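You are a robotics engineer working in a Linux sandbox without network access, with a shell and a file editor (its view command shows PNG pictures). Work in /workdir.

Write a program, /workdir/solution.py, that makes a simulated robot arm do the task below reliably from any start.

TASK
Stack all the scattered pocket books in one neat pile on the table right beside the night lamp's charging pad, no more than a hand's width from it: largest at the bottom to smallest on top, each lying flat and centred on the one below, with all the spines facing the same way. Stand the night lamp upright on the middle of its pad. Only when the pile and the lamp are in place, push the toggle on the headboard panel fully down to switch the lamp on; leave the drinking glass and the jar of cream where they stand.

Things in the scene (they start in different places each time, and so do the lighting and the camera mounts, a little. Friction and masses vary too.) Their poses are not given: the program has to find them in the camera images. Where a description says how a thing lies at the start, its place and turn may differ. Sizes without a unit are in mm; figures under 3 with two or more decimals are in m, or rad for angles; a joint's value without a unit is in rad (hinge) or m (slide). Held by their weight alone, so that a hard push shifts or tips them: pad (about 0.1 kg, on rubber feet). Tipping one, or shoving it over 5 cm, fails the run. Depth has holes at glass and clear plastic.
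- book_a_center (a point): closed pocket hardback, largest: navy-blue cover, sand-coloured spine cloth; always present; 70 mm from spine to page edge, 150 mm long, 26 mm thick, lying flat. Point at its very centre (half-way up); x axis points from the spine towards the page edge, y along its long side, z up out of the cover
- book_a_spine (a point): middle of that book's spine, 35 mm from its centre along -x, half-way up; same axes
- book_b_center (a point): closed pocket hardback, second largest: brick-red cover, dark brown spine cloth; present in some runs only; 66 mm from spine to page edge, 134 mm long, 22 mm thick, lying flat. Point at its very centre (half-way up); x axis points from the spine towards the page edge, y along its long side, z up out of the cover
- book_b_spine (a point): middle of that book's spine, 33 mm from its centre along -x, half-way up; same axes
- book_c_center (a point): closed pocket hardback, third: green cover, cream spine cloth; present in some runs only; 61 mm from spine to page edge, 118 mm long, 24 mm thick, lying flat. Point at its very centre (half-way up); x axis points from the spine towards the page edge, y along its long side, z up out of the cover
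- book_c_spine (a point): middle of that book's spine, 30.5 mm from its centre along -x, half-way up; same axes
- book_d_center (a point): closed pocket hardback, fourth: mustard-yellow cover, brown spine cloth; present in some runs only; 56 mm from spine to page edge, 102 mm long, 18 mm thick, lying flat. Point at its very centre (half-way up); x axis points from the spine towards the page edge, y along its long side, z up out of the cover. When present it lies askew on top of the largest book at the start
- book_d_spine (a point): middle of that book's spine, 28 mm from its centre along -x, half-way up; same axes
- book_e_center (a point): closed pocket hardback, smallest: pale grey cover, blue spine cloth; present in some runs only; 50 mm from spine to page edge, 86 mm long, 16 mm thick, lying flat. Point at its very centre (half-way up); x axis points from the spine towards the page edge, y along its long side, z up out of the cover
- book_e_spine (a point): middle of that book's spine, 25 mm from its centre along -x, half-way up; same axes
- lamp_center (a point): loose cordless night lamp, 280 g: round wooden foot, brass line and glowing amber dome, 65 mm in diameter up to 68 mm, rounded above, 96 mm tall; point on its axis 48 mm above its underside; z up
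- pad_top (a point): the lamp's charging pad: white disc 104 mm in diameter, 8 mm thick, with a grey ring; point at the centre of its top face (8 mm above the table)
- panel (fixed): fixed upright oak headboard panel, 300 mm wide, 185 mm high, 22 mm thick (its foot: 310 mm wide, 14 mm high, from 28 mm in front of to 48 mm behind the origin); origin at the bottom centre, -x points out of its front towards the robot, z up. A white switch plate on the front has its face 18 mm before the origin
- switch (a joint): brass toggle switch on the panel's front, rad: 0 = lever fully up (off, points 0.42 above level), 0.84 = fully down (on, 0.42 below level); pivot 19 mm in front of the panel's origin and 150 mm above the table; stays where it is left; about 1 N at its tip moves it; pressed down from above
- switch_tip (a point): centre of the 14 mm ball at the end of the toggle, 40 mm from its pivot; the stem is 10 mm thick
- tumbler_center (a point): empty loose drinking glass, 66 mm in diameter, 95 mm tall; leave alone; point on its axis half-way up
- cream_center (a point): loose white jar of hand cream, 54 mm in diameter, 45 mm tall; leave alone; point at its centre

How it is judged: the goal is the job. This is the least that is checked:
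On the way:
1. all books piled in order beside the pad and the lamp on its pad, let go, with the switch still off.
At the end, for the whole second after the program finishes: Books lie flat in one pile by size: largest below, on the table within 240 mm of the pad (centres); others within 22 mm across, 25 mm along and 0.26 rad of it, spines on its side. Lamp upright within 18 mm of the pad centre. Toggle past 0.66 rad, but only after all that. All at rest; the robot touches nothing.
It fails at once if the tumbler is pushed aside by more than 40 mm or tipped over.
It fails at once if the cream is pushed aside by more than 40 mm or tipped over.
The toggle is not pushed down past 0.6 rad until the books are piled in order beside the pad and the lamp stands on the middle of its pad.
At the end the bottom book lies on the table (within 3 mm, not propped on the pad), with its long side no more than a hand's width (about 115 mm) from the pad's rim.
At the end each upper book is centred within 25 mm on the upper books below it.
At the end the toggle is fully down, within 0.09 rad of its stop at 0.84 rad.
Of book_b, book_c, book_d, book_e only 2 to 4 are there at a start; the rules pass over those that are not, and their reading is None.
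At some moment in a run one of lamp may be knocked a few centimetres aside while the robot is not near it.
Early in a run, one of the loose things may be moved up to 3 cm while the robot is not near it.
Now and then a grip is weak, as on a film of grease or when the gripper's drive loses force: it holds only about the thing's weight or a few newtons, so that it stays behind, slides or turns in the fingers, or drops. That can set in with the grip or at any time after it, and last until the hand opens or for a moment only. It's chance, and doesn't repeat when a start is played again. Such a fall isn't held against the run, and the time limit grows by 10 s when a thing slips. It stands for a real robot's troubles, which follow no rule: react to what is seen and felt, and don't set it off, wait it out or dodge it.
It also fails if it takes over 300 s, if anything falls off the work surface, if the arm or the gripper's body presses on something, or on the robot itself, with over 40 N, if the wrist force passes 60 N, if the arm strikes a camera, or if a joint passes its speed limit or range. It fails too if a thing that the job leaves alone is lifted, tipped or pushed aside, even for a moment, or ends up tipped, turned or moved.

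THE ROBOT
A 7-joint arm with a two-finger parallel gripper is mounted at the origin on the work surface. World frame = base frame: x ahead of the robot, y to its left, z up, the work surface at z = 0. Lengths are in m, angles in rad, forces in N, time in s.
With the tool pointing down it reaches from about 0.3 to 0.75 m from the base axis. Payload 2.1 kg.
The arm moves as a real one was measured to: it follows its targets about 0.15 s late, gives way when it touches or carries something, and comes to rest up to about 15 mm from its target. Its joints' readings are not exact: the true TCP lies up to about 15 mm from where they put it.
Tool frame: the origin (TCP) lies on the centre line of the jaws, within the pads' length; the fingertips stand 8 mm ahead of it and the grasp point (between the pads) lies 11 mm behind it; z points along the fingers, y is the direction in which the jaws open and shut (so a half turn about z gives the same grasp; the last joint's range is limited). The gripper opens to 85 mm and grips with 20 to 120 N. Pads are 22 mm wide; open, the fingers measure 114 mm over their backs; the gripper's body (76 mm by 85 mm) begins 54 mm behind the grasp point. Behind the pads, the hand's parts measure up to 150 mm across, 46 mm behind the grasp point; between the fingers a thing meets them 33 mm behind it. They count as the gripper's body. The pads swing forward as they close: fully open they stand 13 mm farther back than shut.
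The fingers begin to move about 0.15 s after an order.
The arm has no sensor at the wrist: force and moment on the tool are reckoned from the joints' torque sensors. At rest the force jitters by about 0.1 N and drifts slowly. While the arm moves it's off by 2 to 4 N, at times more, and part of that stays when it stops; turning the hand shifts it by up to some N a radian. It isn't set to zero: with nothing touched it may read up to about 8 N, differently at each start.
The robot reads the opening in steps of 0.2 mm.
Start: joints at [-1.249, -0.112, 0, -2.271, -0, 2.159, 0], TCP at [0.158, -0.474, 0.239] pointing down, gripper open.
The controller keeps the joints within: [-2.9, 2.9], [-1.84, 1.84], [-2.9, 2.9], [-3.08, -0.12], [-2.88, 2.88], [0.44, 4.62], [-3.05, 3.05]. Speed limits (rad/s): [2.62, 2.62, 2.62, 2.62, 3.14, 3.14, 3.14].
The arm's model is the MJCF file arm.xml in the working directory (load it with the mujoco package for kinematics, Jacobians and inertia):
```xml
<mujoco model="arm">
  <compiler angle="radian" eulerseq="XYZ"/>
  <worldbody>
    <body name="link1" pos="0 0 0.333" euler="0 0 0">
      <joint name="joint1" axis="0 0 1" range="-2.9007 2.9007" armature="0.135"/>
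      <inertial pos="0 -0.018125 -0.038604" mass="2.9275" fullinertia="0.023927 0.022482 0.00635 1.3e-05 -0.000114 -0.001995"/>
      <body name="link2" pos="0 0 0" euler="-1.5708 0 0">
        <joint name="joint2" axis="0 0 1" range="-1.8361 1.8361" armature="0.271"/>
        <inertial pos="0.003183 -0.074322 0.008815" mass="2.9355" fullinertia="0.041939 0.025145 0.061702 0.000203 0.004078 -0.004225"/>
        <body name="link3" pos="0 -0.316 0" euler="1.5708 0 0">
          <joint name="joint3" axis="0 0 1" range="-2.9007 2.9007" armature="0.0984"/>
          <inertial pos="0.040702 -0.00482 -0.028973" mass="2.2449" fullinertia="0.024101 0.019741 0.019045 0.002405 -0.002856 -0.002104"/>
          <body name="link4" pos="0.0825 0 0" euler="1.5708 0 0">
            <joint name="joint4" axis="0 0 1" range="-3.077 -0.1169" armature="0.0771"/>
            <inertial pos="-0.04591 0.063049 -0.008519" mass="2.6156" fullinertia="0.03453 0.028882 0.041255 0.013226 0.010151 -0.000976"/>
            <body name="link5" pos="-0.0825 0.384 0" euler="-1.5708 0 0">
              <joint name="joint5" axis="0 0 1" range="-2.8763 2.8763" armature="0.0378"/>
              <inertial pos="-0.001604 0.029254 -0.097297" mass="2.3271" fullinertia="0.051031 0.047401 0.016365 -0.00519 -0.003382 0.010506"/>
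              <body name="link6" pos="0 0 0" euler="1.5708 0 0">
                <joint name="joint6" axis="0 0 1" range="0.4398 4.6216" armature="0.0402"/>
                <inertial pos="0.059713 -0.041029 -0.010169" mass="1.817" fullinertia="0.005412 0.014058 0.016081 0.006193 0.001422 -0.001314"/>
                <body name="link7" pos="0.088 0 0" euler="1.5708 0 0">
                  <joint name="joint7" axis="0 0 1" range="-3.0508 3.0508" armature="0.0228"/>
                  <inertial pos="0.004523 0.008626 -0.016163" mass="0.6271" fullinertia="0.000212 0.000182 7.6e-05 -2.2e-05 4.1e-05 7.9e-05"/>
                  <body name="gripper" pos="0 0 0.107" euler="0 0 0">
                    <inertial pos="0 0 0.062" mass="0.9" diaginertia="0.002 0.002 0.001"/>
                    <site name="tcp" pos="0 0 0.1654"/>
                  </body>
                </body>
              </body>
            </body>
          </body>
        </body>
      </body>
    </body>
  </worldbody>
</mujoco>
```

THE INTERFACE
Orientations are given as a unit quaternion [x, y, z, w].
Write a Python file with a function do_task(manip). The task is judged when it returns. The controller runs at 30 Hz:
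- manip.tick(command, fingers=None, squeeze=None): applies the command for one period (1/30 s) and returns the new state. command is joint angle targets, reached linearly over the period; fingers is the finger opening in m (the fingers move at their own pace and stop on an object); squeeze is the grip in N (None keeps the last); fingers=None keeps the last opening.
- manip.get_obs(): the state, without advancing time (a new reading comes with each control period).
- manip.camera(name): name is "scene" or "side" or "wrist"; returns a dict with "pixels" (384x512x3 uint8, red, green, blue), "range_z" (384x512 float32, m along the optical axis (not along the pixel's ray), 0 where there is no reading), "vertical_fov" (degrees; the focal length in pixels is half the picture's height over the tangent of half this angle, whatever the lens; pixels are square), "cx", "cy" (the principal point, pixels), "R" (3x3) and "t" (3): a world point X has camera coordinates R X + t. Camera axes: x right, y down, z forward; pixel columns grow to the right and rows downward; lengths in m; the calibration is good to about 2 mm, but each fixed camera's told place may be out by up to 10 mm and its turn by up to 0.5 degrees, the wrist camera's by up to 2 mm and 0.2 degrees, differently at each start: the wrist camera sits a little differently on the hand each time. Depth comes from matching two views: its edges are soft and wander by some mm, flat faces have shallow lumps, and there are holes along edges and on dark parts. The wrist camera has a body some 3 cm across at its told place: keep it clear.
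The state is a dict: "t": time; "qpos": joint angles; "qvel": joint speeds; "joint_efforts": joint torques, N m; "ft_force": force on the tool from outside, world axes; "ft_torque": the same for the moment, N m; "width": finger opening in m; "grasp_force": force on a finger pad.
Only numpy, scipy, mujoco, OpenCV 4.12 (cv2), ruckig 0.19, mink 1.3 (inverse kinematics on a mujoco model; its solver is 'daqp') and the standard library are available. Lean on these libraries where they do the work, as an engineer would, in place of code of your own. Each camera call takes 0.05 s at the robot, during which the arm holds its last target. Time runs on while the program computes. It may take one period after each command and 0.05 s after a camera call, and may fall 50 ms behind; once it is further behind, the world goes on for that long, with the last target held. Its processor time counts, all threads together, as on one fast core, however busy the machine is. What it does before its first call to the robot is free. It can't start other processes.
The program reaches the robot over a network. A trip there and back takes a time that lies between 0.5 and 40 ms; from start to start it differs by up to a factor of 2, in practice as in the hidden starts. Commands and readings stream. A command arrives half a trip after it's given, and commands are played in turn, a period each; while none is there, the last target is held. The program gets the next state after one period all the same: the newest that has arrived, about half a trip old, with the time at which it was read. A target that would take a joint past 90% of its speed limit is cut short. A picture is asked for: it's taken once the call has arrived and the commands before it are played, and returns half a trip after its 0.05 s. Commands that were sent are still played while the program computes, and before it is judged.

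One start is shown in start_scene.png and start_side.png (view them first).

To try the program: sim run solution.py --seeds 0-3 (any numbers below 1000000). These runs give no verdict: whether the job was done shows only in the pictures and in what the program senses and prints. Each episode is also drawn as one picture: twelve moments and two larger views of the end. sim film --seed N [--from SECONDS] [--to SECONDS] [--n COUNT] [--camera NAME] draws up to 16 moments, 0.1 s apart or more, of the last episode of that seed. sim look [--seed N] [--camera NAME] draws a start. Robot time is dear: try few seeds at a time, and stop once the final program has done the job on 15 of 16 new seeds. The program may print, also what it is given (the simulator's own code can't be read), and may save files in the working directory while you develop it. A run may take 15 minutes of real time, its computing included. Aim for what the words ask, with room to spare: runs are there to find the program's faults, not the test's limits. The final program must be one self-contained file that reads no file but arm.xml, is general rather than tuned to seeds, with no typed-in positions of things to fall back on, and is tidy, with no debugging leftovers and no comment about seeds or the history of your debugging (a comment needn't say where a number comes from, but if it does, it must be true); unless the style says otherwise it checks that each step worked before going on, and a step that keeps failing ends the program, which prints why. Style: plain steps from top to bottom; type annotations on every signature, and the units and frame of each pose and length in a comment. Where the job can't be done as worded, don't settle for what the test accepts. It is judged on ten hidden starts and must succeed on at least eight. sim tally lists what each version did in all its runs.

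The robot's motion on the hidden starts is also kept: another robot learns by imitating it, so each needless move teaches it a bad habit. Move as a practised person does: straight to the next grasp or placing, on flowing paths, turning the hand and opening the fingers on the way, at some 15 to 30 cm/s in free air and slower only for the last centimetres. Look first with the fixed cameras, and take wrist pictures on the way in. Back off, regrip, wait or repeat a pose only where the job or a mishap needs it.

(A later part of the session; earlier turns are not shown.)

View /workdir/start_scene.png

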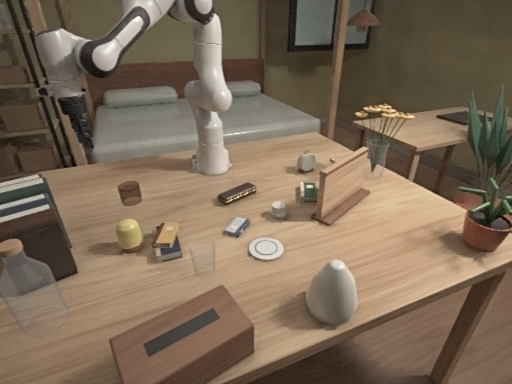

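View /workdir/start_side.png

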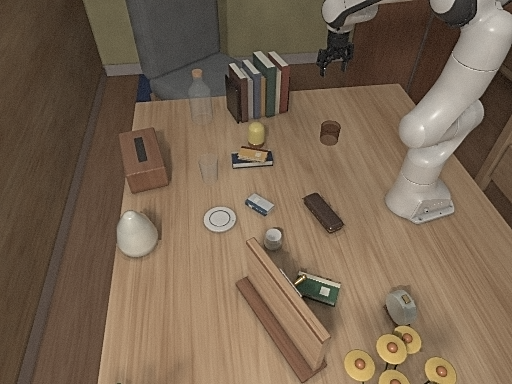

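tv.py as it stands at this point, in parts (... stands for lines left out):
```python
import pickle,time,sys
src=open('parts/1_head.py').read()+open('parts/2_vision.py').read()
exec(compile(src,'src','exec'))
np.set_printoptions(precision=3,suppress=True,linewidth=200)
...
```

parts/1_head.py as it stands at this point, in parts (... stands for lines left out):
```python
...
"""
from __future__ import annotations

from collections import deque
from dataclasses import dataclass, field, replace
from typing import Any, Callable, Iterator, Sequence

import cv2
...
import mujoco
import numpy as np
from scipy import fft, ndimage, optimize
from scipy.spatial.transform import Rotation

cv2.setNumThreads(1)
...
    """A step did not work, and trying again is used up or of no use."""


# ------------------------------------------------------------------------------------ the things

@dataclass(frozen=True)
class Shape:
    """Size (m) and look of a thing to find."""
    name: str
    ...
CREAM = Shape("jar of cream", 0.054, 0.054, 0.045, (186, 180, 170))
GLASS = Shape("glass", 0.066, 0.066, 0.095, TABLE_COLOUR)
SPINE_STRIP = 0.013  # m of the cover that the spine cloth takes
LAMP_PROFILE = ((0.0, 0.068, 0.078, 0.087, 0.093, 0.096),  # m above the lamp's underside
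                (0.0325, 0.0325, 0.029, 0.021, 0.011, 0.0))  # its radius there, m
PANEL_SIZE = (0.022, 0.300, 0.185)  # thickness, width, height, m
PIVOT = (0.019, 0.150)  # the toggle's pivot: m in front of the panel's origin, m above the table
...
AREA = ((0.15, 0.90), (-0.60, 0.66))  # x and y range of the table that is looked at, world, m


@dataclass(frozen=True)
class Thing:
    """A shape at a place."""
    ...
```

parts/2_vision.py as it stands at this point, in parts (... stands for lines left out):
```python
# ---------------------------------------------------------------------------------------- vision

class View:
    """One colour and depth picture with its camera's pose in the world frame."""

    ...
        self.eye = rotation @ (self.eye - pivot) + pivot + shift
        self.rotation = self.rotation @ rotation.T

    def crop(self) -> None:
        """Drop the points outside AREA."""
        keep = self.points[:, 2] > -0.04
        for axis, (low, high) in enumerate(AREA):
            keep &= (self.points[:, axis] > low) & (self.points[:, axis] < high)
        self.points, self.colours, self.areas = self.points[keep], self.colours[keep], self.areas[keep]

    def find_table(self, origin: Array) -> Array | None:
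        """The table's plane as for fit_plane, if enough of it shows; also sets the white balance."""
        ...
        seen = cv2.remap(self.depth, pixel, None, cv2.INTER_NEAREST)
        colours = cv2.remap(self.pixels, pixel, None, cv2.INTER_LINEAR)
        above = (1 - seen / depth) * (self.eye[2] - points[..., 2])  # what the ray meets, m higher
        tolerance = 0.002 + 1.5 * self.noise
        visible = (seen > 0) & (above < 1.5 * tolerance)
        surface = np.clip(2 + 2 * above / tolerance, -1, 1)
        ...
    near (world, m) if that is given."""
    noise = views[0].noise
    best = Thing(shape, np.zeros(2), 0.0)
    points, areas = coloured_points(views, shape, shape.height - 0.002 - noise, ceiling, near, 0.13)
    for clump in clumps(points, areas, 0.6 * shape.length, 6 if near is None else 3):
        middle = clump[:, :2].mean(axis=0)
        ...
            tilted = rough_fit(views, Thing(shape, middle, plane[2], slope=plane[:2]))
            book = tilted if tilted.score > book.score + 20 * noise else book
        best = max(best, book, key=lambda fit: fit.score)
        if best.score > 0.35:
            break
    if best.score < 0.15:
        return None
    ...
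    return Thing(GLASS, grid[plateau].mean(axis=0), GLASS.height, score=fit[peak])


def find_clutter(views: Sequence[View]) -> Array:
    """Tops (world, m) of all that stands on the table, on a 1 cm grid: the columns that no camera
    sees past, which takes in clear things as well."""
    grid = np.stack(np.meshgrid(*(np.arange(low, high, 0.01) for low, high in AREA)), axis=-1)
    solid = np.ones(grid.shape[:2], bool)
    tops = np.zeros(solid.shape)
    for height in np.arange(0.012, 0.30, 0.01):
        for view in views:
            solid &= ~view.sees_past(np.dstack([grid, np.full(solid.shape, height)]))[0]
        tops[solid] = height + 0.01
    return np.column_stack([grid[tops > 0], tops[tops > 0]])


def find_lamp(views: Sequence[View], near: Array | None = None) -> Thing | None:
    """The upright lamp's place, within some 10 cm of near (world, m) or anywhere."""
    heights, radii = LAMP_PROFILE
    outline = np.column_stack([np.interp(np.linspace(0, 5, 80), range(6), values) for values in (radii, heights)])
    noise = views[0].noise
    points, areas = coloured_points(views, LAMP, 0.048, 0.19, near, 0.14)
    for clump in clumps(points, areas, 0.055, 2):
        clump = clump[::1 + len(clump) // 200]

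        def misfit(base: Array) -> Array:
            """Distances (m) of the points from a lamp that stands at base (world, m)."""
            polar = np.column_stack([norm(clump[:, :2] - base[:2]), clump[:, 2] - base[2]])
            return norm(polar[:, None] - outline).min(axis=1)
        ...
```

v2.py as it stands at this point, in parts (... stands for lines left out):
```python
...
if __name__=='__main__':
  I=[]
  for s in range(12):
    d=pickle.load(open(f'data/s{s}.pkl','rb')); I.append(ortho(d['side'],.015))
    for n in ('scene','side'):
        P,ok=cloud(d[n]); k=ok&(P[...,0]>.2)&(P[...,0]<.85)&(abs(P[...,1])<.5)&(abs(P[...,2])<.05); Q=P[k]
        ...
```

```bash
cd /workdir; export OPENBLAS_NUM_THREADS=1; python - <<'E'
p='parts/1_head.py'; s=open(p).read()
s=s.replace("(0.0, 0.068, 0.078, 0.087, 0.093, 0.096)","(0.0, 0.068, 0.080, 0.088, 0.093, 0.096)").replace("(0.0325, 0.0325, 0.029, 0.021, 0.011, 0.0)","(0.0325, 0.032, 0.0287, 0.023, 0.015, 0.0)")
s=s.replace("@dataclass(frozen=True)\nclass Thing","@dataclass(frozen=True, eq=False)\nclass Thing")
s=s.replace("from scipy.spatial.transform","from scipy.spatial import ConvexHull, KDTree\nfrom scipy.spatial.transform")
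s=s.replace("from typing import Any, Callable, Iterator, Sequence","from itertools import product\nfrom typing import Any, Iterator, Sequence")
s=s.replace('''

# ------------------------------------------------------------------------------------ the things''','''

class Mishap(Exception):
    """A move went wrong in a way that a fresh look and another try may put right."""


# ------------------------------------------------------------------------------------ the things''')
open(p,'w').write(s)
p='parts/2_vision.py'; s=open(p).read()
s=s.replace("tolerance = 0.002 + 1.5 * self.noise","tolerance = 0.0015 + 2.3 * self.noise")
s=s.replace('''    def crop(self) -> None:
        """Drop the points outside AREA."""
        keep = self.points[:, 2] > -0.04
        for axis, (low, high) in enumerate(AREA):
            keep &= (self.points[:, axis] > low) & (self.points[:, axis] < high)
        self.points, self.colours, self.areas = self.points[keep], self.colours[keep], self.areas[keep]
''','''    def keep(self, wanted: Array) -> None:
        """Drop all but the wanted points from the cloud."""
        self.points, self.colours, self.areas = self.points[wanted], self.colours[wanted], self.areas[wanted]
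''')
s=s.replace("shape.height - 0.002 - noise, ceiling","shape.height - 0.001 - 3 * noise, ceiling")
s=s.replace("if best.score > 0.35:\n            break","if best.score > 0.45:\n            break")
a=s.index("def find_clutter("); b=s.index("def find_lamp(")
s=s[:a]+'''def find_clutter(views: Sequence[View]) -> Array:
    """Tops (world, m) of what stands on the table, on a 1 cm grid. Clear things are where every
    camera has a hole."""
    grid = np.stack(np.meshgrid(*(np.arange(low, high, 0.01) for low, high in AREA), indexing="ij"), axis=-1)
    tops, counts = np.zeros(grid.shape[:2]), np.zeros(grid.shape[:2], int)
    for view in views:
        points = view.points[view.points[:, 2] > 0.014]
        for other in views:
            if other is not view:
                rows = points[:len(points) // 8 * 8].reshape(-1, 8, 3)
                points = rows[~other.sees_past(rows - [0, 0, 0.008])[0]]
        cells = tuple(np.minimum(np.round((points[:, :2] - grid[0, 0]) / 0.01), np.array(tops.shape) - 1).astype(int).T)
        np.maximum.at(tops, cells, points[:, 2])
        np.add.at(counts, cells, 1)
    tops[counts < 3] = 0
    clear = np.ones(tops.shape, bool)
    for height in np.arange(0.02, 0.25, 0.01):
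        for view in views:
            clear &= view.sees_past(np.dstack([grid, np.full(tops.shape, height)]))[1]
        tops[clear] = np.maximum(tops[clear], height + 0.01)
    return np.column_stack([grid[tops > 0], tops[tops > 0]])


'''+s[b:]
s+='''def find_ball(view: View, panel: Array) -> Array | None:
    """The centre (world, m) of the toggle's ball: the part that stands farthest out from the panel."""
    local = (view.points[:, :2] - panel[:2]) @ turn(panel[2])
    near = (box_distance(local + [0.06, 0], 0.04, 0.04) < 0) & (np.abs(view.points[:, 2] - PIVOT[1]) < 0.032)
    if near.sum() < 30:
        return None
    front = np.sort(local[near, 0])[8]
    points = view.points[near & (local[:, 0] < front + 1.6 * BALL_RADIUS)]
    points = points[points[:, 2] > np.quantile(points[:, 2], 0.9) - BALL_RADIUS]
    fit = optimize.least_squares(lambda centre: norm(points - centre) - BALL_RADIUS,
                                 points.mean(axis=0) - [0, 0, BALL_RADIUS / 2], loss="soft_l1", f_scale=0.001)
    found = np.median(np.abs(fit.fun)) < 0.0015 and np.ptp(points[:, :2] @ turn(panel[2]), axis=0).max() < 0.025
    return fit.x if found else None


'''
open(p,'w').write(s)
E
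cat > parts/3_arm.py <<'E'
# --------------------------------------------------------------------------------------- the arm

PERIOD = 1 / 30  # s
FREE_SPEED, CARRY_SPEED, LAMP_SPEED, DROP_SPEED, CREEP_SPEED = 0.28, 0.25, 0.19, 0.17, 0.06  # m/s
TURN_SPEED = 1.5  # rad/s, of the hand's yaw
SQUEEZE = 50.0  # N
FULL_OPENING = 0.085  # m
SMOOTHING = np.hanning(15)[1:-1] / np.hanning(15).sum()  # rounds the corners and ends of a path
# How the arm yields, from a fit to a recorded run: springs and dampers on the joints and at the
# flange, and dry friction in the joints. It serves to lead the targets, so that the arm keeps to
# the path.
JOINT_SPRING = np.diag([40.0, 30, 50, 25, 35, 25, 10])  # N m/rad
JOINT_DAMPER = np.diag([4.0, 6, 5, 5, 3, 2, 1])  # N m s/rad
FLANGE_SPRING = np.diag([400.0, 400, 400, 15, 15, 15])  # N/m, N m/rad
FLANGE_DAMPER = np.diag([37.0, 37, 37, 2, 2, 2])  # N s/m, N m s/rad
JOINT_FRICTION = np.array([0.8, 1.1, 0.6, 0.6, 0.6, 1.0, 0.35])  # N m


class Arm:
    """Streams smooth hand motion. A move steers the aim; the hand follows some 0.3 s behind, so
    that one move flows into the next unless settle comes between them."""

    def __init__(self, manip: Any) -> None:
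        self.model = mujoco.MjModel.from_xml_path("arm.xml")
        self.planned, self.sensed = mink.Configuration(self.model), mink.Configuration(self.model)
        self.tcp_task = mink.FrameTask("tcp", "site", position_cost=1.0, orientation_cost=0.5)
        self.elbow_task = mink.PostureTask(self.model, cost=[0, 0, 0.02, 0, 0, 0, 0])
        self.elbow_task.set_target(np.zeros(7))
        self.limits = [mink.ConfigurationLimit(self.model, min_distance_from_limits=0.03)]
        self.manip = manip
        self.state = manip.get_obs()
        self.planned.update(self.state["qpos"])
        start = self.planned.get_transform_frame_to_world("tcp", "site").as_matrix()
        self.aim = np.append(start[:3, 3], np.arctan2(start[1, 0], start[0, 0]))  # hand pose
        self.aims = deque([self.aim] * len(SMOOTHING), len(SMOOTHING))
        self.asked = deque([self.aim] * 3, 3)  # smoothed poses; the arm should be at the oldest
        self.solve(self.aim)
        self.speeds = np.zeros(7)  # of the planned joints, rad/s
        self.offsets = np.zeros(7)  # true joint angles less their readings, rad
        self.offset_variance = np.eye(7) * 0.01 ** 2  # rad^2
        self.offsets_in_use = np.zeros(7)  # eased towards offsets, rad
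        self.trim = np.zeros(6)  # summed tracking error of the TCP: world, m and rad
        self.error = np.zeros(6)  # the present one
        self.idle_force = np.array(self.state["ft_force"], float)  # the sensor's zero, world, N
        self.opening = FULL_OPENING  # m, as ordered
        self.held: float | None = None  # width of the thing in the fingers, m
        self.yielding = False  # the hand may be touching something, so its height is not forced

    @property
    def push(self) -> Array:
        """Force on the hand from outside, world, N."""
        return self.state["ft_force"] - self.idle_force

    def tcp(self, joints: Array) -> tuple[Array, Array]:
        """The TCP's 4x4 pose and its 6x7 Jacobian, both in the world frame, at these joint angles."""
        self.sensed.update(joints)
        jacobian = np.zeros((6, 7))
        mujoco.mj_jacSite(self.model, self.sensed.data, jacobian[:3], jacobian[3:], 0)
        return self.sensed.get_transform_frame_to_world("tcp", "site").as_matrix(), jacobian

    def skeleton(self) -> Array:
        """World points (m) along the links and the hand."""
        corners = np.vstack([self.planned.data.xpos, self.planned.data.site_xpos])
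        return np.vstack([np.linspace(a, b, 10) for a, b in zip(corners, corners[1:])])

    def solve(self, pose: Array) -> Array:
        """Bring the planned joints to a hand pose."""
        self.tcp_task.set_target(mink.SE3.from_rotation_and_translation(
            mink.SO3.from_matrix(pointing_down(pose[3])), pose[:3]))
        for _ in range(2):
            change = mink.solve_ik(self.planned, [self.tcp_task, self.elbow_task], 1.0, "daqp", 1e-6, limits=self.limits)
            self.planned.integrate_inplace(change, 1.0)
        return self.planned.q

    def lead(self, speeds: Array) -> Array:
        """How far (rad) the targets must run ahead for the joints to move at these speeds (rad/s)."""
        flange, torques = np.zeros((6, 7)), np.zeros(7)
        data = self.planned.data
        mujoco.mj_jacBody(self.model, data, flange[:3], flange[3:], self.model.body("gripper").id)
        mujoco.mj_crb(self.model, data)
        mujoco.mj_mulM(self.model, data, torques, 0.8 * (speeds - self.speeds) / PERIOD)
        torques += 0.9 * (JOINT_DAMPER + flange.T @ FLANGE_DAMPER @ flange) @ speeds
        torques += JOINT_FRICTION * np.tanh(speeds / 0.03)
        return np.linalg.solve(JOINT_SPRING + flange.T @ FLANGE_SPRING @ flange, torques)

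    def correction(self) -> Array:
        """Joint angles (rad) to add for the error that the lead leaves. Lateness along the path is
        no error."""
        actual, jacobian = self.tcp(self.state["qpos"] + self.offsets_in_use)
        wanted = self.asked[0]
        rate = (self.asked[1] - wanted) / PERIOD
        shift = wanted[:3] - actual[:3, 3]
        twist = Rotation.from_matrix(pointing_down(wanted[3]) @ actual[:3, :3].T).as_rotvec()
        self.error = np.concatenate([shift, twist])
        shift = shift - rate[:3] * (shift @ rate[:3]) / (rate[:3] @ rate[:3] + 0.05 ** 2)
        twist = twist * [0.5, 0.5, 1 / (1 + (rate[3] / 0.2) ** 2)]
        if self.yielding:
            shift[2], twist = 0.0, 0 * twist
        error = np.concatenate([shift, twist])
        self.trim = np.clip(self.trim + 3.0 * PERIOD * error, -TRIM_LIMIT, TRIM_LIMIT)
        return np.linalg.pinv(jacobian, 1e-2) @ (self.trim + 0.4 * error)

    def tick(self) -> None:
        """Run one control period. Raises Mishap if a held thing is lost or the hand hits something."""
        self.aims.append(self.aim)
        pose = SMOOTHING @ np.array(self.aims)
        before = self.planned.q
        joints = self.solve(pose)
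        speeds = (joints - before) / PERIOD
        self.offsets_in_use += 0.25 * (self.offsets - self.offsets_in_use)
        command = joints - self.offsets_in_use + self.lead(speeds) + self.correction()
        self.speeds = speeds
        self.asked.append(pose)
        command = np.clip(command, self.model.jnt_range[:, 0] + 0.02, self.model.jnt_range[:, 1] - 0.02)
        self.state = self.manip.tick(command, self.opening, SQUEEZE)
        if not self.yielding:
            self.idle_force += 0.08 * self.push
        if self.held is not None and self.state["width"] < self.held - 0.008:
            self.held = None
            raise Mishap("it slipped out of the fingers")
        if norm(self.push) > 25 and norm(self.speeds) > 0 and self.aim[2] <= pose[2]:
            self.halt()
            raise Mishap("the hand ran into something")

    def halt(self) -> None:
        """Stop where the hand is now."""
        self.aim = np.append(self.asked[0][:3] - self.error[:3], self.asked[0][3])
        self.aims.extend([self.aim] * len(self.aims))
        self.asked.extend([self.aim] * len(self.asked))
        self.solve(self.aim)
        self.speeds = np.zeros(7)

    def glide(self, path: Array, speed: float, touch: float = np.inf) -> bool:
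        """Lead the aim through hand poses at speed (m/s). Halts and returns True once something
        pushes the hand up with touch (N)."""
        poses = np.vstack([self.aim, path])
        steps = np.diff(poses, axis=0)
        times = np.cumsum(np.append(0, np.maximum(norm(steps[:, :3]) / speed, np.abs(steps[:, 3]) / TURN_SPEED)))
        for time in np.linspace(0, times[-1], 1 + max(1, round(times[-1] / PERIOD)))[1:]:
            self.aim = np.array([np.interp(time, times, values) for values in poses.T])
            if self.wait(1, touch):
                return True
        return False

    def wait(self, periods: int, touch: float = np.inf) -> bool:
        """Keep the aim for some control periods; touch as for glide."""
        for _ in range(periods):
            self.tick()
            if self.push[2] > touch:
                self.halt()
                return True
        return False

    def settle(self, touch: float = np.inf) -> bool:
        """Let the hand come up to the aim; touch as for glide."""
        return self.wait(len(SMOOTHING) - 2, touch)

    def look(self) -> View:
        """A wrist picture in the world frame. The table in it also refines the joints' offsets."""
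        view = View(self.manip.camera("wrist"), WRIST_NOISE, 3)
        readings = self.manip.get_obs()["qpos"]
        read = self.tcp(readings)[0]

        def correct(old: Array) -> tuple[Array, Array]:
            """Move the view from the TCP pose old to the one that the offsets give."""
            new, jacobian = self.tcp(readings + self.offsets)
            view.move(new[:3, :3] @ old[:3, :3].T, old[:3, 3], new[:3, 3] - old[:3, 3])
            return new, jacobian

        pose, jacobian = correct(read)
        plane = view.find_table(pose[:2, 3])
        if plane is None:
            view.white = self.white
            return view
        self.white = view.white
        effect = np.array([jacobian[4], -jacobian[3], -jacobian[2]])  # of the offsets on the plane
        variance = self.offset_variance + np.eye(7) * 0.0005 ** 2
        gain = variance @ effect.T @ np.linalg.inv(effect @ variance @ effect.T + np.diag([0.004, 0.004, 0.0005]) ** 2)
        self.offsets = self.offsets + gain @ plane
        self.offset_variance = variance - gain @ effect @ variance
        correct(pose)
        return view


def pointing_down(yaw: float) -> Array:
    """The tool's 3x3 orientation in the world frame at a yaw."""
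    cos, sin = heading(yaw)
    return np.array([[cos, sin, 0], [sin, -cos, 0], [0, 0, -1]])


def raised(pose: Array, height: float) -> Array:
    """A hand pose that is height (m) higher."""
    return pose + [0, 0, height, 0]


def fingertips(opening: float) -> float:
    """How far (m) the fingertips stand below the TCP at an opening (m): they swing on a link."""
    return 0.008 - 0.057 + np.sqrt(0.057 ** 2 - (opening / 2 - 0.005) ** 2)


E
sed -i 's/^JOINT_FRICTION = .*/&\nTRIM_LIMIT = np.array([0.015, 0.015, 0.015, 0.05, 0.05, 0.05])  # m and rad/; s/^        self.yielding = False  # the hand.*/&\n        self.white = np.ones(3, np.float32)  # the wrist camera'"'"'s last white balance/' parts/3_arm.py
sed -i 's/^class View:/FIXED_NOISE, WRIST_NOISE = 0.0025, 0.0007  # scatter of the heights that the cameras give, m\n\n\nclass View:/' parts/2_vision.py
cat > parts/4_world.py <<'E'
# -------------------------------------------------------------------------------------- the scene

class Scene:
    """What is on the table and where, world frame."""

    def __init__(self, manip: Any, arm: Arm) -> None:
        """Survey the table with the fixed cameras."""
        self.manip = manip
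        self.cameras = {name: View(manip.camera(name), FIXED_NOISE, 1) for name in ("scene", "side")}
        views = list(self.cameras.values())
        robot = KDTree(arm.skeleton())
        for view in views:
            view.keep(in_area(view.points))
            level(view)
            view.keep(view.points[:, 2] > 0.001)
            view.keep(robot.query(view.points, distance_upper_bound=0.13)[0] > 0.13)
        pads = [find_disc([view], PAD) for view in views]
        if all(pads) and norm(pads[0].xy - pads[1].xy) < 0.04:  # make the two cameras agree
            for view, pad in zip(views, pads):
                view.move(np.eye(3), view.eye, np.append((pads[0].xy + pads[1].xy) / 2 - pad.xy, 0))
        self.panel = find_panel(views)  # [x, y, yaw]
        clutter = find_clutter(views)
        found = {PAD: find_disc(views, PAD), LAMP: find_lamp(views), CREAM: find_disc(views, CREAM), GLASS: find_glass(views)}
        self.things = {shape: thing for shape, thing in found.items() if thing is not None}
        self.survey_books(views)
        if self.panel is None or not {PAD, LAMP, BOOKS[0]} <= self.things.keys():
            raise StepFailed("the panel, the pad, the lamp or the largest book is not to be seen")
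        self.books = [shape for shape in BOOKS if shape in self.things]  # largest first
        for thing in self.things.values():
            clutter = clutter[(thing.distance(clutter[:, :2]) > 0.022) | (clutter[:, 2] > thing.top + 0.03)]
        self.clutter = np.vstack([clutter, self.panel_rim()])  # tops of what stays put, world, m
        self.glimpsed = dict(self.things)  # where the fixed cameras last saw each thing

    def survey_books(self, views: Sequence[View]) -> None:
        """Find the books as they lie at the start: on the table, or the fourth on the largest."""
        largest, fourth = BOOKS[0], BOOKS[3]
        for shape in (fourth, *(shape for shape in BOOKS if shape is not fourth)):
            for view in views:
                for thing in self.things.values():
                    view.keep(thing.distance(view.points[:, :2]) > 0.008)
            if shape is largest and fourth in self.things and self.things[fourth].bottom > largest.height / 2:
                book = fine_fit(views, rough_fit(views, Thing(largest, self.things[fourth].xy, largest.height)))
            else:
                book = find_book(views, shape, shape.height + 0.010 + largest.height * (shape is fourth))
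            if book is not None:
                self.things[shape] = book

    def panel_rim(self) -> Array:
        """World points (m) on top of the panel, its foot and its toggle."""
        thickness, width, height = PANEL_SIZE
        parts = ((box_outline(np.array([thickness, width]) / 2), height),
                 (box_outline(np.array([0.038, 0.155])) + [0.010, 0], 0.014),
                 (box_outline(np.array([0.024, 0.008])) - [0.040, 0], 0.175))
        return np.vstack([np.column_stack([local @ turn(self.panel[2]).T + self.panel[:2], np.full(len(local), top)])
                          for local, top in parts])

    def obstacles(self, without: Sequence[Shape] = ()) -> Array:
        """World points (m) on the tops of everything but the things named."""
        return np.vstack([self.clutter] + [thing.rim() for shape, thing in self.things.items() if shape not in without])

    def fixed_views(self) -> list[View]:
        """Fresh pictures from the fixed cameras, with their poses as corrected in the survey."""
        views = []
        for name, first in self.cameras.items():
            view = View({**self.manip.camera(name), "R": first.rotation, "t": -first.rotation @ first.eye}, FIXED_NOISE, 2)
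            view.keep(in_area(view.points) & (view.points[:, 2] > 0.004))
            view.white = first.white
            views.append(view)
        return views

    def glance(self, without: Sequence[Shape] = ()) -> None:
        """See with the fixed cameras whether the lamp, the glass, the jar or the pad has been moved."""
        views = self.fixed_views()
        for shape in (LAMP, GLASS, CREAM, PAD):
            if shape in self.things and shape not in without:
                seen = find_round(views, self.things[shape])
                if seen is not None and seen.score > 0.7 * self.glimpsed[shape].score:
                    if norm(seen.xy - self.glimpsed[shape].xy) > 0.010:
                        self.things[shape] = self.glimpsed[shape] = seen

    def refine(self, view: View, around: Array, without: Sequence[Shape] = ()) -> None:
        """Take from a wrist picture the places of the round things around a world point (m)."""
        for shape in (LAMP, GLASS, CREAM, PAD):
            if shape in self.things and shape not in without and self.things[shape].distance(around) < 0.12:
                self.things[shape] = find_round([view], self.things[shape]) or self.things[shape]


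def in_area(points: Array) -> Array:
    """Which world points (m) are on or over the part of the table that is looked at."""
    middle, size = np.mean(AREA, axis=1), np.ptp(AREA, axis=1)
    return (np.abs(points[:, :2] - middle) < size / 2).all(axis=1) & (np.abs(points[:, 2] - 0.2) < 0.25)


def level(view: View) -> None:
    """Correct a fixed camera's tilt and height so that it shows the table at z = 0."""
    middle = np.mean(AREA, axis=1)
    for _ in range(2):
        plane = view.find_table(middle)
        if plane is None:
            raise StepFailed("a fixed camera does not show the table")
        rotation = Rotation.from_rotvec([-plane[1], plane[0], 0]).as_matrix()
        height = (rotation @ (np.append(middle, plane[2]) - view.eye) + view.eye)[2]
        view.move(rotation, view.eye, np.array([0, 0, -height]))


def find_round(views: Sequence[View], known: Thing) -> Thing | None:
    """A round thing's place near where it was known to be."""
    if known.shape is LAMP:
        return find_lamp(views, known.xy)
    return find_glass(views, known.xy) if known.shape is GLASS else find_disc(views, known.shape, known.xy)


# --------------------------------------------------------------------------------------- planning

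WRIST_RANGE = 2.75  # rad that the last joint is turned to either side
REACH = (0.34, 0.72)  # m from the base's axis, for places to put books


@dataclass(frozen=True, eq=False)
class Grasp:
    """How to take a thing and put it down."""
    pick: Array  # hand pose
    place: Array  # hand pose
    opening: float  # of the fingers on the way in, m
    room: float  # least distance of the hand from other things, m


def hand_parts(opening: float, load: Shape | None = None) -> Array:
    """Boxes that hold the hand and its load. A row is the middle's x and y, the half sizes along
    x and y (m, x along the hand's yaw), and the height of the underside above the TCP (m)."""
    parts = [(0, 0, 0.012, opening / 2 + 0.015, -fingertips(opening)),  # fingers
             (0, 0, 0.020, opening / 2 + 0.022, 0.028),  # their links
             (0, 0, 0.015, 0.050 + 0.3 * opening, 0.042),  # knuckles
             (0, 0, 0.039, 0.043, 0.060),  # body
             (-0.065, 0, 0.035, 0.040, 0.112),  # camera
             (0, 0, 0.060, 0.060, 0.160)]  # wrist
    if load is not None:
        parts.append((0, 0, load.length / 2, load.width / 2, -grip_height(load)))
    return np.array(parts)


def grip_height(shape: Shape) -> float:
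    """Height (m) of the TCP above the underside of a thing that is gripped."""
    if shape is LAMP:
        return LAMP.height - 0.041  # its dome stays just short of the palm
    return max(0.0045, shape.height / 4) + fingertips(shape.width)


def part_distances(poses: Array, parts: Array, obstacles: Array) -> tuple[Array, Array]:
    """Seen from above, the distances (m) [pose, part, obstacle] and the heights of the obstacles
    that are near enough to count."""
    near = obstacles[KDTree(poses[:, :2]).query(obstacles[:, :2], distance_upper_bound=0.16)[0] < 0.16]
    near = np.vstack([near, [9, 9, 0]]).astype(np.float32)
    poses, parts = poses.astype(np.float32), parts.astype(np.float32)[:, :, None]
    cos, sin = heading(poses[:, 3])[..., None]
    dx, dy = near[:, 0] - poses[:, :1], near[:, 1] - poses[:, 1:2]
    beyond_x = np.abs((cos * dx + sin * dy)[:, None] - parts[:, 0]) - parts[:, 2]
    beyond_y = np.abs((cos * dy - sin * dx)[:, None] - parts[:, 1]) - parts[:, 3]
    outside = np.sqrt(np.maximum(beyond_x, 0) ** 2 + np.maximum(beyond_y, 0) ** 2)
    return outside + np.minimum(np.maximum(beyond_x, beyond_y), 0), near[:, 2]


def room(poses: Array, parts: Array, obstacles: Array) -> Array:
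    """For each hand pose, the sideways distance (m, at most 0.06) from the obstacles."""
    distances, tops = part_distances(poses, parts, obstacles)
    level_with = tops > poses[:, 2, None, None] + parts[:, 4, None] - 0.006
    return np.where(level_with, distances, 0.06).min(axis=(1, 2)).clip(max=0.06)


def plan_path(scene: Scene, start: Array, end: Array, opening: float, load: Shape | None = None) -> Array:
    """Hand poses of a low arc between two hand poses that passes everything by a few cm. A load
    is taken around the glass, the jar and the lamp, not over them, where that is little longer."""
    margin, headroom = 0.025, 0.018 if load is LAMP else 0.028
    parts, obstacles = hand_parts(opening, load), scene.obstacles([load])
    share = np.linspace(0, 1, 17)
    arch = np.sin(np.pi * share)
    line = start + share[:, None] * (end - start)
    length = norm(end[:2] - start[:2])
    across = turn(np.pi / 2) @ (end[:2] - start[:2]) / max(length, 0.15)
    best_cost, best = np.inf, line
    for bulge in (0, 0.05, -0.05, 0.10, -0.10, 0.16, -0.16, 0.23, -0.23):
        path = line.copy()
        path[:, :2] += bulge * arch[:, None] * across
        cost = norm(np.diff(path[:, :2], axis=0)).sum()
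        radii = norm(path[:, :2])
        cost += 20 * (max(0, min(0.32, radii[0], radii[-1]) - radii.min()) + max(0, radii.max() - max(0.74, radii[0], radii[-1])))
        if cost >= best_cost:
            continue
        distances, tops = part_distances(path, parts, obstacles)
        margins = margin * np.minimum(1, 0.2 + norm(path[:, None, :2] - line[[0, -1], :2]).min(axis=1) / 0.04)
        needed = np.where(distances < margins[:, None, None], tops - parts[:, 4, None] + headroom, 0).max(axis=(1, 2))
        path[:, 2] += (load is not LAMP) * min(0.025, 0.08 * length) * arch
        heights = upper_hull(share, np.maximum(path[:, 2], needed))
        cost += (8 if load is LAMP else 2) * (heights - path[:, 2]).max()
        for shape in (GLASS, CREAM, LAMP):
            if load is not None and shape is not load and shape in scene.things:
                cost += 4 * max(0, load.length / 2 + 0.02 - scene.things[shape].distance(path[2:-2, :2]).min())
        path[:, 2] = heights
        if cost < best_cost:
            best_cost, best = cost, path
    return best


def upper_hull(x: Array, y: Array) -> Array:
    """The least concave curve over the points (x rising), at the same x."""
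    points = np.vstack([np.column_stack([x, y]), [x[0], -1], [x[-1], -1]])
    corners = np.sort(ConvexHull(points).vertices)[:-2]
    return np.interp(x, x[corners], y[corners])


def wrist_yaws(yaw: float, period: float, xy: Array) -> Array:
    """The hand yaws, equal to yaw up to whole periods, that the last joint allows at a world point."""
    yaws = yaw + period * np.arange(-round(9 / period), round(9 / period) + 1)
    return yaws[np.abs(yaws - np.arctan2(xy[1], xy[0])) < WRIST_RANGE]


def plan_grasp(scene: Scene, thing: Thing, goal: Thing, yaw_now: float) -> Grasp:
    """The grasp that takes a thing to its goal with room at both ends and little turning. It is
    off the middle, or with the fingers less open, only where something stands in the way."""
    shape = thing.shape
    lower = [other for other, known in scene.things.items() if known.top < thing.bottom + 0.006]
    at_pick = scene.obstacles([shape, *lower])
    at_place = scene.obstacles([shape, *(other for other, known in scene.things.items() if known.top < goal.bottom + 0.006)])
    if shape is LAMP:
        turns = [(pick, place) for pick in wrist_yaws(wrap(yaw_now), np.pi / 8, thing.xy) if abs(pick - yaw_now) < 2
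                 for place in pick + np.array([0, -0.5, 0.5, -1, 1]) if abs(place - np.arctan2(*goal.xy[::-1])) < WRIST_RANGE]
        shifts = [(0.0, 0.0, FULL_OPENING)]
    else:
        turns = [(pick, place) for pick in wrist_yaws(thing.yaw + np.pi / 2, np.pi, thing.xy)
                 for place in wrist_yaws(wrap(pick + goal.yaw - thing.yaw), 2 * np.pi, goal.xy)]
        wide, narrow = min(FULL_OPENING, shape.width + 0.022), shape.width + 0.012
        aside = (wide - narrow) / 2
        shifts = [(along * shape.length, sideways, opening) for along in (0, 0.12, -0.12, 0.24, -0.24, 0.33, -0.33)
                  for sideways, opening in ((0, wide), (0, narrow), (aside, wide), (-aside, wide))]
    if not turns:
        raise StepFailed(f"the wrist cannot turn the {shape.name} to its place")
    picks, places = np.array(turns).T
    best_cost, best = np.inf, None
    for along, sideways, opening in shifts:
        costs = np.abs(picks - yaw_now) + np.abs(places - picks) + 25 * abs(along) + 30 * (abs(sideways) + shifts[0][2] - opening)
        if costs.min() >= best_cost:
            continue
        offsets = heading(picks).T * along
        pick = np.column_stack([thing.xy + offsets + heading(picks + np.pi / 2).T * sideways,
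                                thing.bottom + grip_height(shape) + offsets @ thing.slope, picks])
        place = np.column_stack([goal.xy + heading(places).T * along, np.full(len(places), goal.bottom + grip_height(shape)), places])
        rooms = np.minimum(room(pick, hand_parts(opening), at_pick), room(place, hand_parts(release_opening(shape)), at_place))
        costs += 300 * np.maximum(0, (0.03 if shape is LAMP else 0.015) - rooms)
        choice = costs.argmin()
        if costs[choice] < best_cost:
            best_cost, best = costs[choice], Grasp(pick[choice], place[choice], opening, rooms[choice])
    return best


def release_opening(shape: Shape) -> float:
    """How far (m) the fingers open to let go of a thing."""
    return min(FULL_OPENING, shape.width + 0.018)


def book_poses(books: Sequence[Thing]) -> Array:
    """Hand poses that hold these books by their middles."""
    return np.array([[*book.xy, book.bottom + grip_height(book.shape), book.yaw + np.pi / 2] for book in books])


def gap_to_site(thing: Thing, site: Thing) -> float:
    """Least distance (m) between a pile at the site and a thing, or the hand at work on either."""
    reach = np.linspace(-1, 1, 7)[:, None]
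    hand = thing.xy + reach * 0.072 * heading(thing.yaw) if thing.shape in BOOKS else thing.rim()[:, :2]
    hand_at_site = site.xy + reach * (0.058 if thing.shape in BOOKS else 0.075) * heading(site.yaw)
    return min(site.distance(np.vstack([thing.rim()[:, :2], hand])).min(), thing.distance(hand_at_site).min() - 0.006)


def beside_pad(book: Thing, pad: Thing, spare: float = 0.0) -> bool:
    """Whether a book's long side faces the pad from within a hand's width, with spare (m) to spare."""
    across, along = np.abs((pad.xy - book.xy) @ turn(book.yaw))
    gap = across - (book.shape.width + PAD.width) / 2
    return 0.020 + spare < gap < 0.100 - spare and along < 0.065 - spare


def choose_site(scene: Scene) -> Thing:
    """Where the largest book is to lie: beside the pad, with room for the hand, and so that as
    little as possible has to be cleared away, carried far or turned."""
    pad, base = scene.things[PAD], scene.things[BOOKS[0]]
    sites = [Thing(BOOKS[0], pad.xy + turn(yaw) @ [(PAD.width + BOOKS[0].width) / 2 + gap, along], BOOKS[0].height, yaw)
             for yaw, gap, along in product(np.radians(np.arange(0, 360, 12)), (0.045, 0.06, 0.075), (0, 0.025, -0.025))]
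    sites = [site for site in sites if REACH[0] < norm(site.xy) < REACH[1]]
    if beside_pad(base, pad, 0.015) and base.bottom < 0.005:
        sites.append(base)
    parts = hand_parts(FULL_OPENING, BOOKS[0])
    obstacles = scene.obstacles([*BOOKS, LAMP, PAD])
    rooms = np.minimum(*(room(book_poses(sites) + [0, 0, 0, flip], parts, obstacles) for flip in (0, np.pi)))
    books = [scene.things[shape] for shape in scene.books]
    loose = [book for book in books[1:] if base.distance(book.xy) > 0] + [scene.things[LAMP]]
    best_cost, best = np.inf, None
    for site, free in sorted(zip(sites, rooms), key=lambda pair: -pair[1]):
        across, along = np.abs((pad.xy - site.xy) @ turn(site.yaw))
        cost = 60 * max(0, 0.045 - free) + 300 * max(0, 0.02 - free) + 10 * max(0, norm(site.xy) - 0.66)
        cost += 0.5 * sum(norm(book.xy - site.xy) for book in books) + 6 * along + 6 * abs(across - 0.142) - 1.5 * (site is base)
        if cost >= best_cost:
            continue
        for thing in loose:
            gap = gap_to_site(thing, site)
            cost += (1.0 if thing.shape is LAMP else 2.0) * (gap < 0.02) + 15 * np.clip(0.04 - gap, 0, 0.02)
        for option in [site] if site is base else [site, replace(site, yaw=wrap(site.yaw + np.pi))]:
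            total = cost + 0.1 * sum(abs(wrap(book.yaw - option.yaw)) for book in books)
            if total < best_cost and free > 0.008:
                best_cost, best = total, option
    if best is None:
        raise StepFailed("there is no room for the pile beside the pad")
    return best


def choose_parking(scene: Scene, book: Thing, site: Thing) -> Thing:
    """A free place near by for a book that has to wait for its turn."""
    shape = book.shape
    pile = replace(site, top=sum(other.height for other in scene.books))
    obstacles = np.vstack([scene.obstacles([shape]), pile.rim(), replace(scene.things[PAD], top=LAMP.height).rim()])
    points = square_grid(16, 0.025).reshape(-1, 2) + book.xy
    points = points[(norm(points) > REACH[0]) & (norm(points) < REACH[1]) & in_area(np.pad(points, ((0, 0), (0, 1))))]
    points = points[KDTree(obstacles[:, :2]).query(points)[0] > shape.width / 2 + 0.035]
    points = points[np.argsort(1.5 * norm(points - book.xy) + norm(points - site.xy))]
    yaws = book.yaw + wrap(site.yaw - book.yaw) * np.array([0.5, 0.0, 1.0])
    for wanted in (0.035, 0.022):
        for batch in np.array_split(points, 1 + len(points) // 8):
            places = [Thing(shape, xy, shape.height, yaw) for xy in batch for yaw in yaws]
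            for place, free in zip(places, room(book_poses(places), hand_parts(FULL_OPENING, shape), obstacles)):
                if free > wanted and gap_to_site(place, site) > wanted:
                    return place
    raise StepFailed(f"there is no free place to put the {shape.name} aside")


E
cat > parts/5_task.py <<'E'
# ------------------------------------------------------------------------------------- the steps

LOOK_HEIGHT = 0.085  # m of the TCP above a thing's top, from where the wrist camera takes it in
TRIES = 5  # mishaps with one thing before giving up


def travel(arm: Arm, scene: Scene, end: Array, load: Shape | None = None) -> None:
    """Move the aim on a free path to a hand pose, or to as near above it as there is room."""
    path = plan_path(scene, arm.aim, end, FULL_OPENING if load is None else load.width, load)
    arm.glide(path, FREE_SPEED if load is None else LAMP_SPEED if load is LAMP else CARRY_SPEED)


def rise(arm: Arm, height: float) -> None:
    """Move the aim straight up to a height (world, m), if it is below that."""
    arm.glide(raised(arm.aim, max(0.0, height - arm.aim[2])), FREE_SPEED)


def sight(view: View, known: Thing) -> Thing | None:
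    """A book or the lamp in a wrist picture, near where it is thought to be."""
    if known.shape is LAMP:
        return find_lamp([view], known.xy)
    return find_book([view], known.shape, view.eye[2] - 0.10, known.xy)


def pick(arm: Arm, scene: Scene, shape: Shape, goal: Thing) -> Grasp:
    """Go to a thing, taking its exact place from a wrist picture on the way in, and grip it."""
    grasp = plan_grasp(scene, scene.things[shape], goal, arm.aim[3])
    for _ in range(3):
        arm.opening = grasp.opening
        travel(arm, scene, np.array([*grasp.pick[:2], scene.things[shape].top + LOOK_HEIGHT, grasp.pick[3]]))
        arm.glide(raised(arm.aim, -0.015), 0.11)
        view = arm.look()
        thing = sight(view, scene.things[shape])
        if thing is None:
            raise Mishap("it is not where it was seen")
        scene.things[shape] = thing
        scene.refine(view, thing.xy, [shape])
        grasp = plan_grasp(scene, thing, goal, arm.aim[3])
        if thing.score > 0.5 and norm(grasp.pick[:2] - arm.aim[:2]) < 0.045 and abs(grasp.pick[3] - arm.aim[3]) < 0.5:
            break
    if grasp.room < -0.004:
        raise Mishap("there is no room for the hand")

    arm.opening = grasp.opening
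    entry = (LAMP.height - 0.012 if shape is LAMP else shape.height + 0.008) - grip_height(shape)  # m above the grasp
    lined_up = raised(grasp.pick, entry + 0.022)
    if grasp.room < 0.02:  # line up before going down between things
        arm.glide(np.array([*grasp.pick[:2], arm.aim[2] - 0.005, grasp.pick[3]]), DROP_SPEED)
    arm.glide(np.array([lined_up, raised(grasp.pick, entry)]), DROP_SPEED)
    if arm.glide(grasp.pick, CREEP_SPEED * (1.5 if shape is LAMP else 1), TOUCH) or arm.wait(6, TOUCH):
        raise Mishap("the fingers came down on something")
    arm.opening = 0.0
    arm.wait(6)
    arm.yielding = True
    scene.glance([shape])
    for _ in range(30):
        width = arm.state["width"]
        arm.tick()
        if arm.state["grasp_force"] > 1 and abs(arm.state["width"] - width) < 0.0003:
            break
    arm.yielding = False
    if abs(arm.state["width"] - shape.width) > 0.007:
        raise Mishap("the fingers did not close on it squarely")
    arm.held = arm.state["width"]
    return grasp


def carry(arm: Arm, scene: Scene, grasp: Grasp, goal: Thing) -> None:
    """Lift the gripped thing, take it over to its goal and set it down there."""
    shape = goal.shape
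    lift = 0.020 if shape is LAMP else 0.035  # m
    arm.glide(raised(grasp.pick, lift + (shape is LAMP) * 0.005), DROP_SPEED)
    travel(arm, scene, raised(grasp.place, lift), shape)
    place = grasp.place
    if shape is LAMP:
        arm.wait(4)
        scene.things[PAD] = find_round([arm.look()], scene.things[PAD]) or scene.things[PAD]
        place = np.array([*scene.things[PAD].xy, *place[2:]])
    arm.glide(raised(place, 0.015), DROP_SPEED)
    arm.glide(place, CREEP_SPEED)
    arm.yielding = True
    if not arm.glide(raised(place, -0.002), CREEP_SPEED, TOUCH):
        arm.wait(8, TOUCH)


def let_go(arm: Arm, scene: Scene, goal: Thing) -> None:
    """Open the fingers, draw back, and see on the way up how the thing has come to lie."""
    shape = goal.shape
    arm.held, arm.opening = None, release_opening(shape)
    scene.things[shape] = goal
    arm.wait(3)
    scene.glance([shape])
    for _ in range(20):
        if arm.state["width"] > shape.width + 0.006:
            break
        arm.tick()
    arm.yielding = False
    rise(arm, goal.top + LOOK_HEIGHT)
    arm.wait(2)
    view = arm.look()
    thing = sight(view, goal)
    if thing is None:
        raise Mishap("it is not where it was put")
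    scene.things[shape] = thing
    scene.refine(view, goal.xy, [shape, GLASS, CREAM, LAMP])


def recover(arm: Arm, scene: Scene, shape: Shape) -> None:
    """After a mishap: free the hand, back off upwards, and find the thing again."""
    if arm.held is not None:
        raise StepFailed(f"the hand ran into something with the {shape.name}")
    arm.yielding = False
    arm.opening = release_opening(shape)
    arm.settle()
    rise(arm, max(arm.aim[2] + 0.03, shape.height + 0.13))
    arm.settle()
    view = arm.look()
    thing = sight(view, replace(scene.things[shape], xy=arm.aim[:2]))
    if thing is None:
        views = scene.fixed_views()
        thing = find_lamp(views) if shape is LAMP else find_book(views, shape, 0.13)
    if thing is None:
        raise StepFailed(f"the {shape.name} is not to be found in a pose in which it can be gripped")
    scene.things[shape] = thing
    scene.refine(view, thing.xy, [shape])


def move(arm: Arm, scene: Scene, goal: Thing, mishaps: Counter) -> None:
    """One try at bringing a thing to its goal. Afterwards the scene knows where it really is."""
    shape = goal.shape
    try:
        grasp = pick(arm, scene, shape, goal)
        carry(arm, scene, grasp, goal)
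        let_go(arm, scene, goal)
    except Mishap as mishap:
        print(f"{shape.name}: {mishap}")
        mishaps[shape] += 1
        if mishaps[shape] > TRIES:
            raise StepFailed(f"the {shape.name} could not be moved: {mishap}") from mishap
        recover(arm, scene, shape)


def lies_at(thing: Thing, goal: Thing, slack: float) -> bool:
    """Whether a thing rests level at its goal, within slack (m) and, for a book, 0.12 rad."""
    turned = thing.shape is not LAMP and abs(wrap(thing.yaw - goal.yaw)) > 0.12
    return norm(thing.xy - goal.xy) < slack and abs(thing.top - goal.top) < 0.005 and norm(thing.slope) < 0.05 and not turned


def lamp_goal(scene: Scene) -> Thing:
    """The lamp as it is to stand."""
    return Thing(LAMP, scene.things[PAD].xy, PAD.height + LAMP.height)


def next_goal(arm: Arm, scene: Scene, site: Thing) -> Thing | None:
    """Where the next thing is to go, or None once the pile and the lamp are in place."""
    base, height, goal, piled = scene.things[BOOKS[0]], 0.0, None, []
    for shape in scene.books:
        height += shape.height
        place = Thing(shape, base.xy, height, base.yaw) if piled else site
        if not (lies_at(scene.things[shape], place, 0.010 if piled else 0.020) and beside_pad(base, scene.things[PAD])):
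            goal = place
            break
        piled.append(shape)
    lamp_placed = lies_at(scene.things[LAMP], lamp_goal(scene), 0.010)
    if goal is None:
        return None if lamp_placed else lamp_goal(scene)

    book = scene.things[goal.shape]
    others = [scene.things[shape] for shape in scene.books if shape not in piled and shape is not goal.shape]
    for other in sorted(others, key=lambda other: -other.top):
        on_top = other.bottom > book.bottom + 0.008 and book.distance(other.rim()[:, :2]).min() < 0
        on_site = other.top > goal.bottom + 0.005 and gap_to_site(other, goal) < (0 if piled else 0.010)
        if on_top or (on_site and not (book.bottom > other.bottom + 0.008 and book.distance(other.rim()[:, :2]).min() < 0)):
            goal = choose_parking(scene, other, site)
            book = other
            break
    lamp = scene.things[LAMP]
    by_lamp = room(book_poses([book]), hand_parts(FULL_OPENING), lamp.rim())[0] < 0.012
    if not lamp_placed and (by_lamp or gap_to_site(lamp, site) < 0.02):
        return lamp_goal(scene)
    return goal


def arrange(arm: Arm, scene: Scene, site: Thing) -> None:
    """Pile the books at the site and stand the lamp on its pad, putting right what goes wrong."""
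    mishaps, moves = Counter(), Counter()
    while (goal := next_goal(arm, scene, site)) is not None:
        moves[goal.shape] += 1
        if moves[goal.shape] > TRIES + 3:
            raise StepFailed(f"the {goal.shape.name} does not stay where it is put")
        move(arm, scene, goal, mishaps)


def go_to_toggle(arm: Arm, scene: Scene) -> None:
    """Bring the shut fingers over the toggle, the camera facing the panel."""
    yaw = scene.panel[2]
    xy = scene.panel[:2] - heading(yaw) * (PIVOT[0] + LEVER)
    arm.opening = 0.0
    travel(arm, scene, np.array([*xy, PIVOT[1] + LOOK_HEIGHT, yaw]))
    arm.settle()


def press_toggle(arm: Arm, scene: Scene) -> None:
    """Push the toggle down to its stop with the fingertips, and see that it is there."""
    yaw = scene.panel[2]
    down = PIVOT[1] - LEVER * np.sin(LEVER_SWING)  # height of the ball's centre at the stop, m
    above = BALL_RADIUS + fingertips(0.0)  # TCP over the ball's centre when they touch, m
    hover = arm.aim
    for _ in range(TRIES):
        ball = find_ball(arm.look(1), scene.panel)
        if ball is None:
            raise StepFailed("the toggle is not to be seen")
        if ball[2] < down + 0.002:
            return
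        touch = np.array([*(ball[:2] - 0.005 * heading(yaw)), ball[2] + above, yaw])
        arm.glide(np.array([raised(touch, 0.025), raised(touch, 0.008)]), DROP_SPEED)
        arm.yielding = True
        if not arm.glide(np.array([*touch[:2], down + above - 0.006, yaw]), CREEP_SPEED, TOUCH):
            arm.settle(TOUCH)
        arm.yielding = False
        rise(arm, hover[2] - 0.02)
        arm.settle()
    raise StepFailed("the toggle does not go down to its stop")


def do_task(manip: Any) -> None:
    """Do the whole job, or print why it had to be given up."""
    arm = Arm(manip)
    try:
        scene = Scene(manip, arm)
        site = choose_site(scene)
        arm.look()
        for _ in range(TRIES):
            arrange(arm, scene, site)
            go_to_toggle(arm, scene)
            scene.glance()
            if next_goal(arm, scene, site) is None:
                break
        else:
            raise StepFailed("the lamp does not stay on its pad")
        press_toggle(arm, scene)
        print("done: the books are piled, the lamp is on its pad and the toggle is down")
    except (StepFailed, Mishap) as failure:
        print(f"giving up: {failure}")
E
sed -i 's/^from collections import deque/from collections import Counter, deque/' parts/1_head.py
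sed -i 's/^SQUEEZE = 50.0  # N/SQUEEZE, TOUCH = 50.0, 9.0  # N: the grip, and the push that counts as a touch/; s/def look(self) -> View:/def look(self, stride: int = 3) -> View:/; s/WRIST_NOISE, 3)/WRIST_NOISE, stride)/' parts/3_arm.py
python - <<'E'
p='parts/5_task.py'; s=open(p).read()
s=s.replace('''    scene.things[shape] = thing
    scene.refine(view, goal.xy, [shape, GLASS, CREAM, LAMP])
''','''    scene.things[shape] = thing
    scene.refine(view, goal.xy, [shape, GLASS, CREAM, LAMP])
    if shape is LAMP:
        scene.glimpsed[LAMP] = replace(scene.glimpsed[LAMP], xy=scene.glimpsed[PAD].xy + thing.xy - scene.things[PAD].xy)
''')
open(p,'w').write(s)
E
cat parts/*.py > solution.py
cat > tp.py <<'E'
import pickle,time,sys,numpy as np,cv2
import solution as S
from solution import *
np.set_printoptions(precision=3,suppress=True,linewidth=200)
class M:
    def __init__(s,d): s.d=d
    def get_obs(s): return s.d['obs']
    def camera(s,n): return s.d[n]
I=[]
f=lambda p:(np.c_[p[:,1]+.6,p[:,0]-.15]*400).astype(np.int32)
for s in range(int(sys.argv[1]),int(sys.argv[2])):
    m=M(pickle.load(open(f'data/s{s}.pkl','rb'))); arm=Arm(m); t0=time.process_time(); sc=Scene(m,arm); t1=time.process_time(); site=choose_site(sc); t2=time.process_time(); sc.glance(); t3=time.process_time()
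    im=np.full((304,504,3),40,np.uint8)
    for p,c in zip(f(sc.clutter),sc.clutter): cv2.circle(im,p,2,(80,80,int(min(255,80+c[2]*900))),-1)
    for t in sc.things.values(): cv2.polylines(im,[f(t.rim()[:-1])],True,t.shape.colour[::-1] if t.shape is not BOOKS[0] else (255,80,80),2)
    cv2.polylines(im,[f(site.rim()[:-1])],True,(0,255,0),1); cv2.putText(im,str(s),(5,20),0,.6,(255,255,255))
    out=[]; sco=' '.join('%.2f'%sc.things[b].score if b in sc.things else ' -- ' for b in BOOKS); tm=0
    for k in range(12):
        t4=time.process_time(); g=next_goal(arm,sc,site)
        if g is None: break
        gr=plan_grasp(sc,sc.things[g.shape],g,arm.aim[3]); p0=plan_path(sc,arm.aim,raised(gr.pick,.1),.085); tm=max(tm,(time.process_time()-t4)*(k>0))
        l=.02 if g.shape is LAMP else .035; p=plan_path(sc,raised(gr.pick,l),raised(gr.place,l),g.shape.width,g.shape)
        cv2.polylines(im,[f(p)],False,(200,200,0),1)
        out.append('%s r%.0f o%.0f z%.0f'%(g.shape.name[:3],gr.room*1e3,norm(gr.pick[:2]-sc.things[g.shape].xy)*1e3,p[:,2].max()*1e3))
        sc.things[g.shape]=g; arm.aim=raised(gr.place,.09)
    print(s,sco,'| %.2f %.2f %.2f %.3f'%(t1-t0,t2-t1,t3-t2,tm),out); I.append(im)
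cv2.imwrite('m.png',np.vstack([np.hstack(I[i:i+4]) for i in range(0,min(len(I),24),4)]))
E
python tp.py 0 36
```

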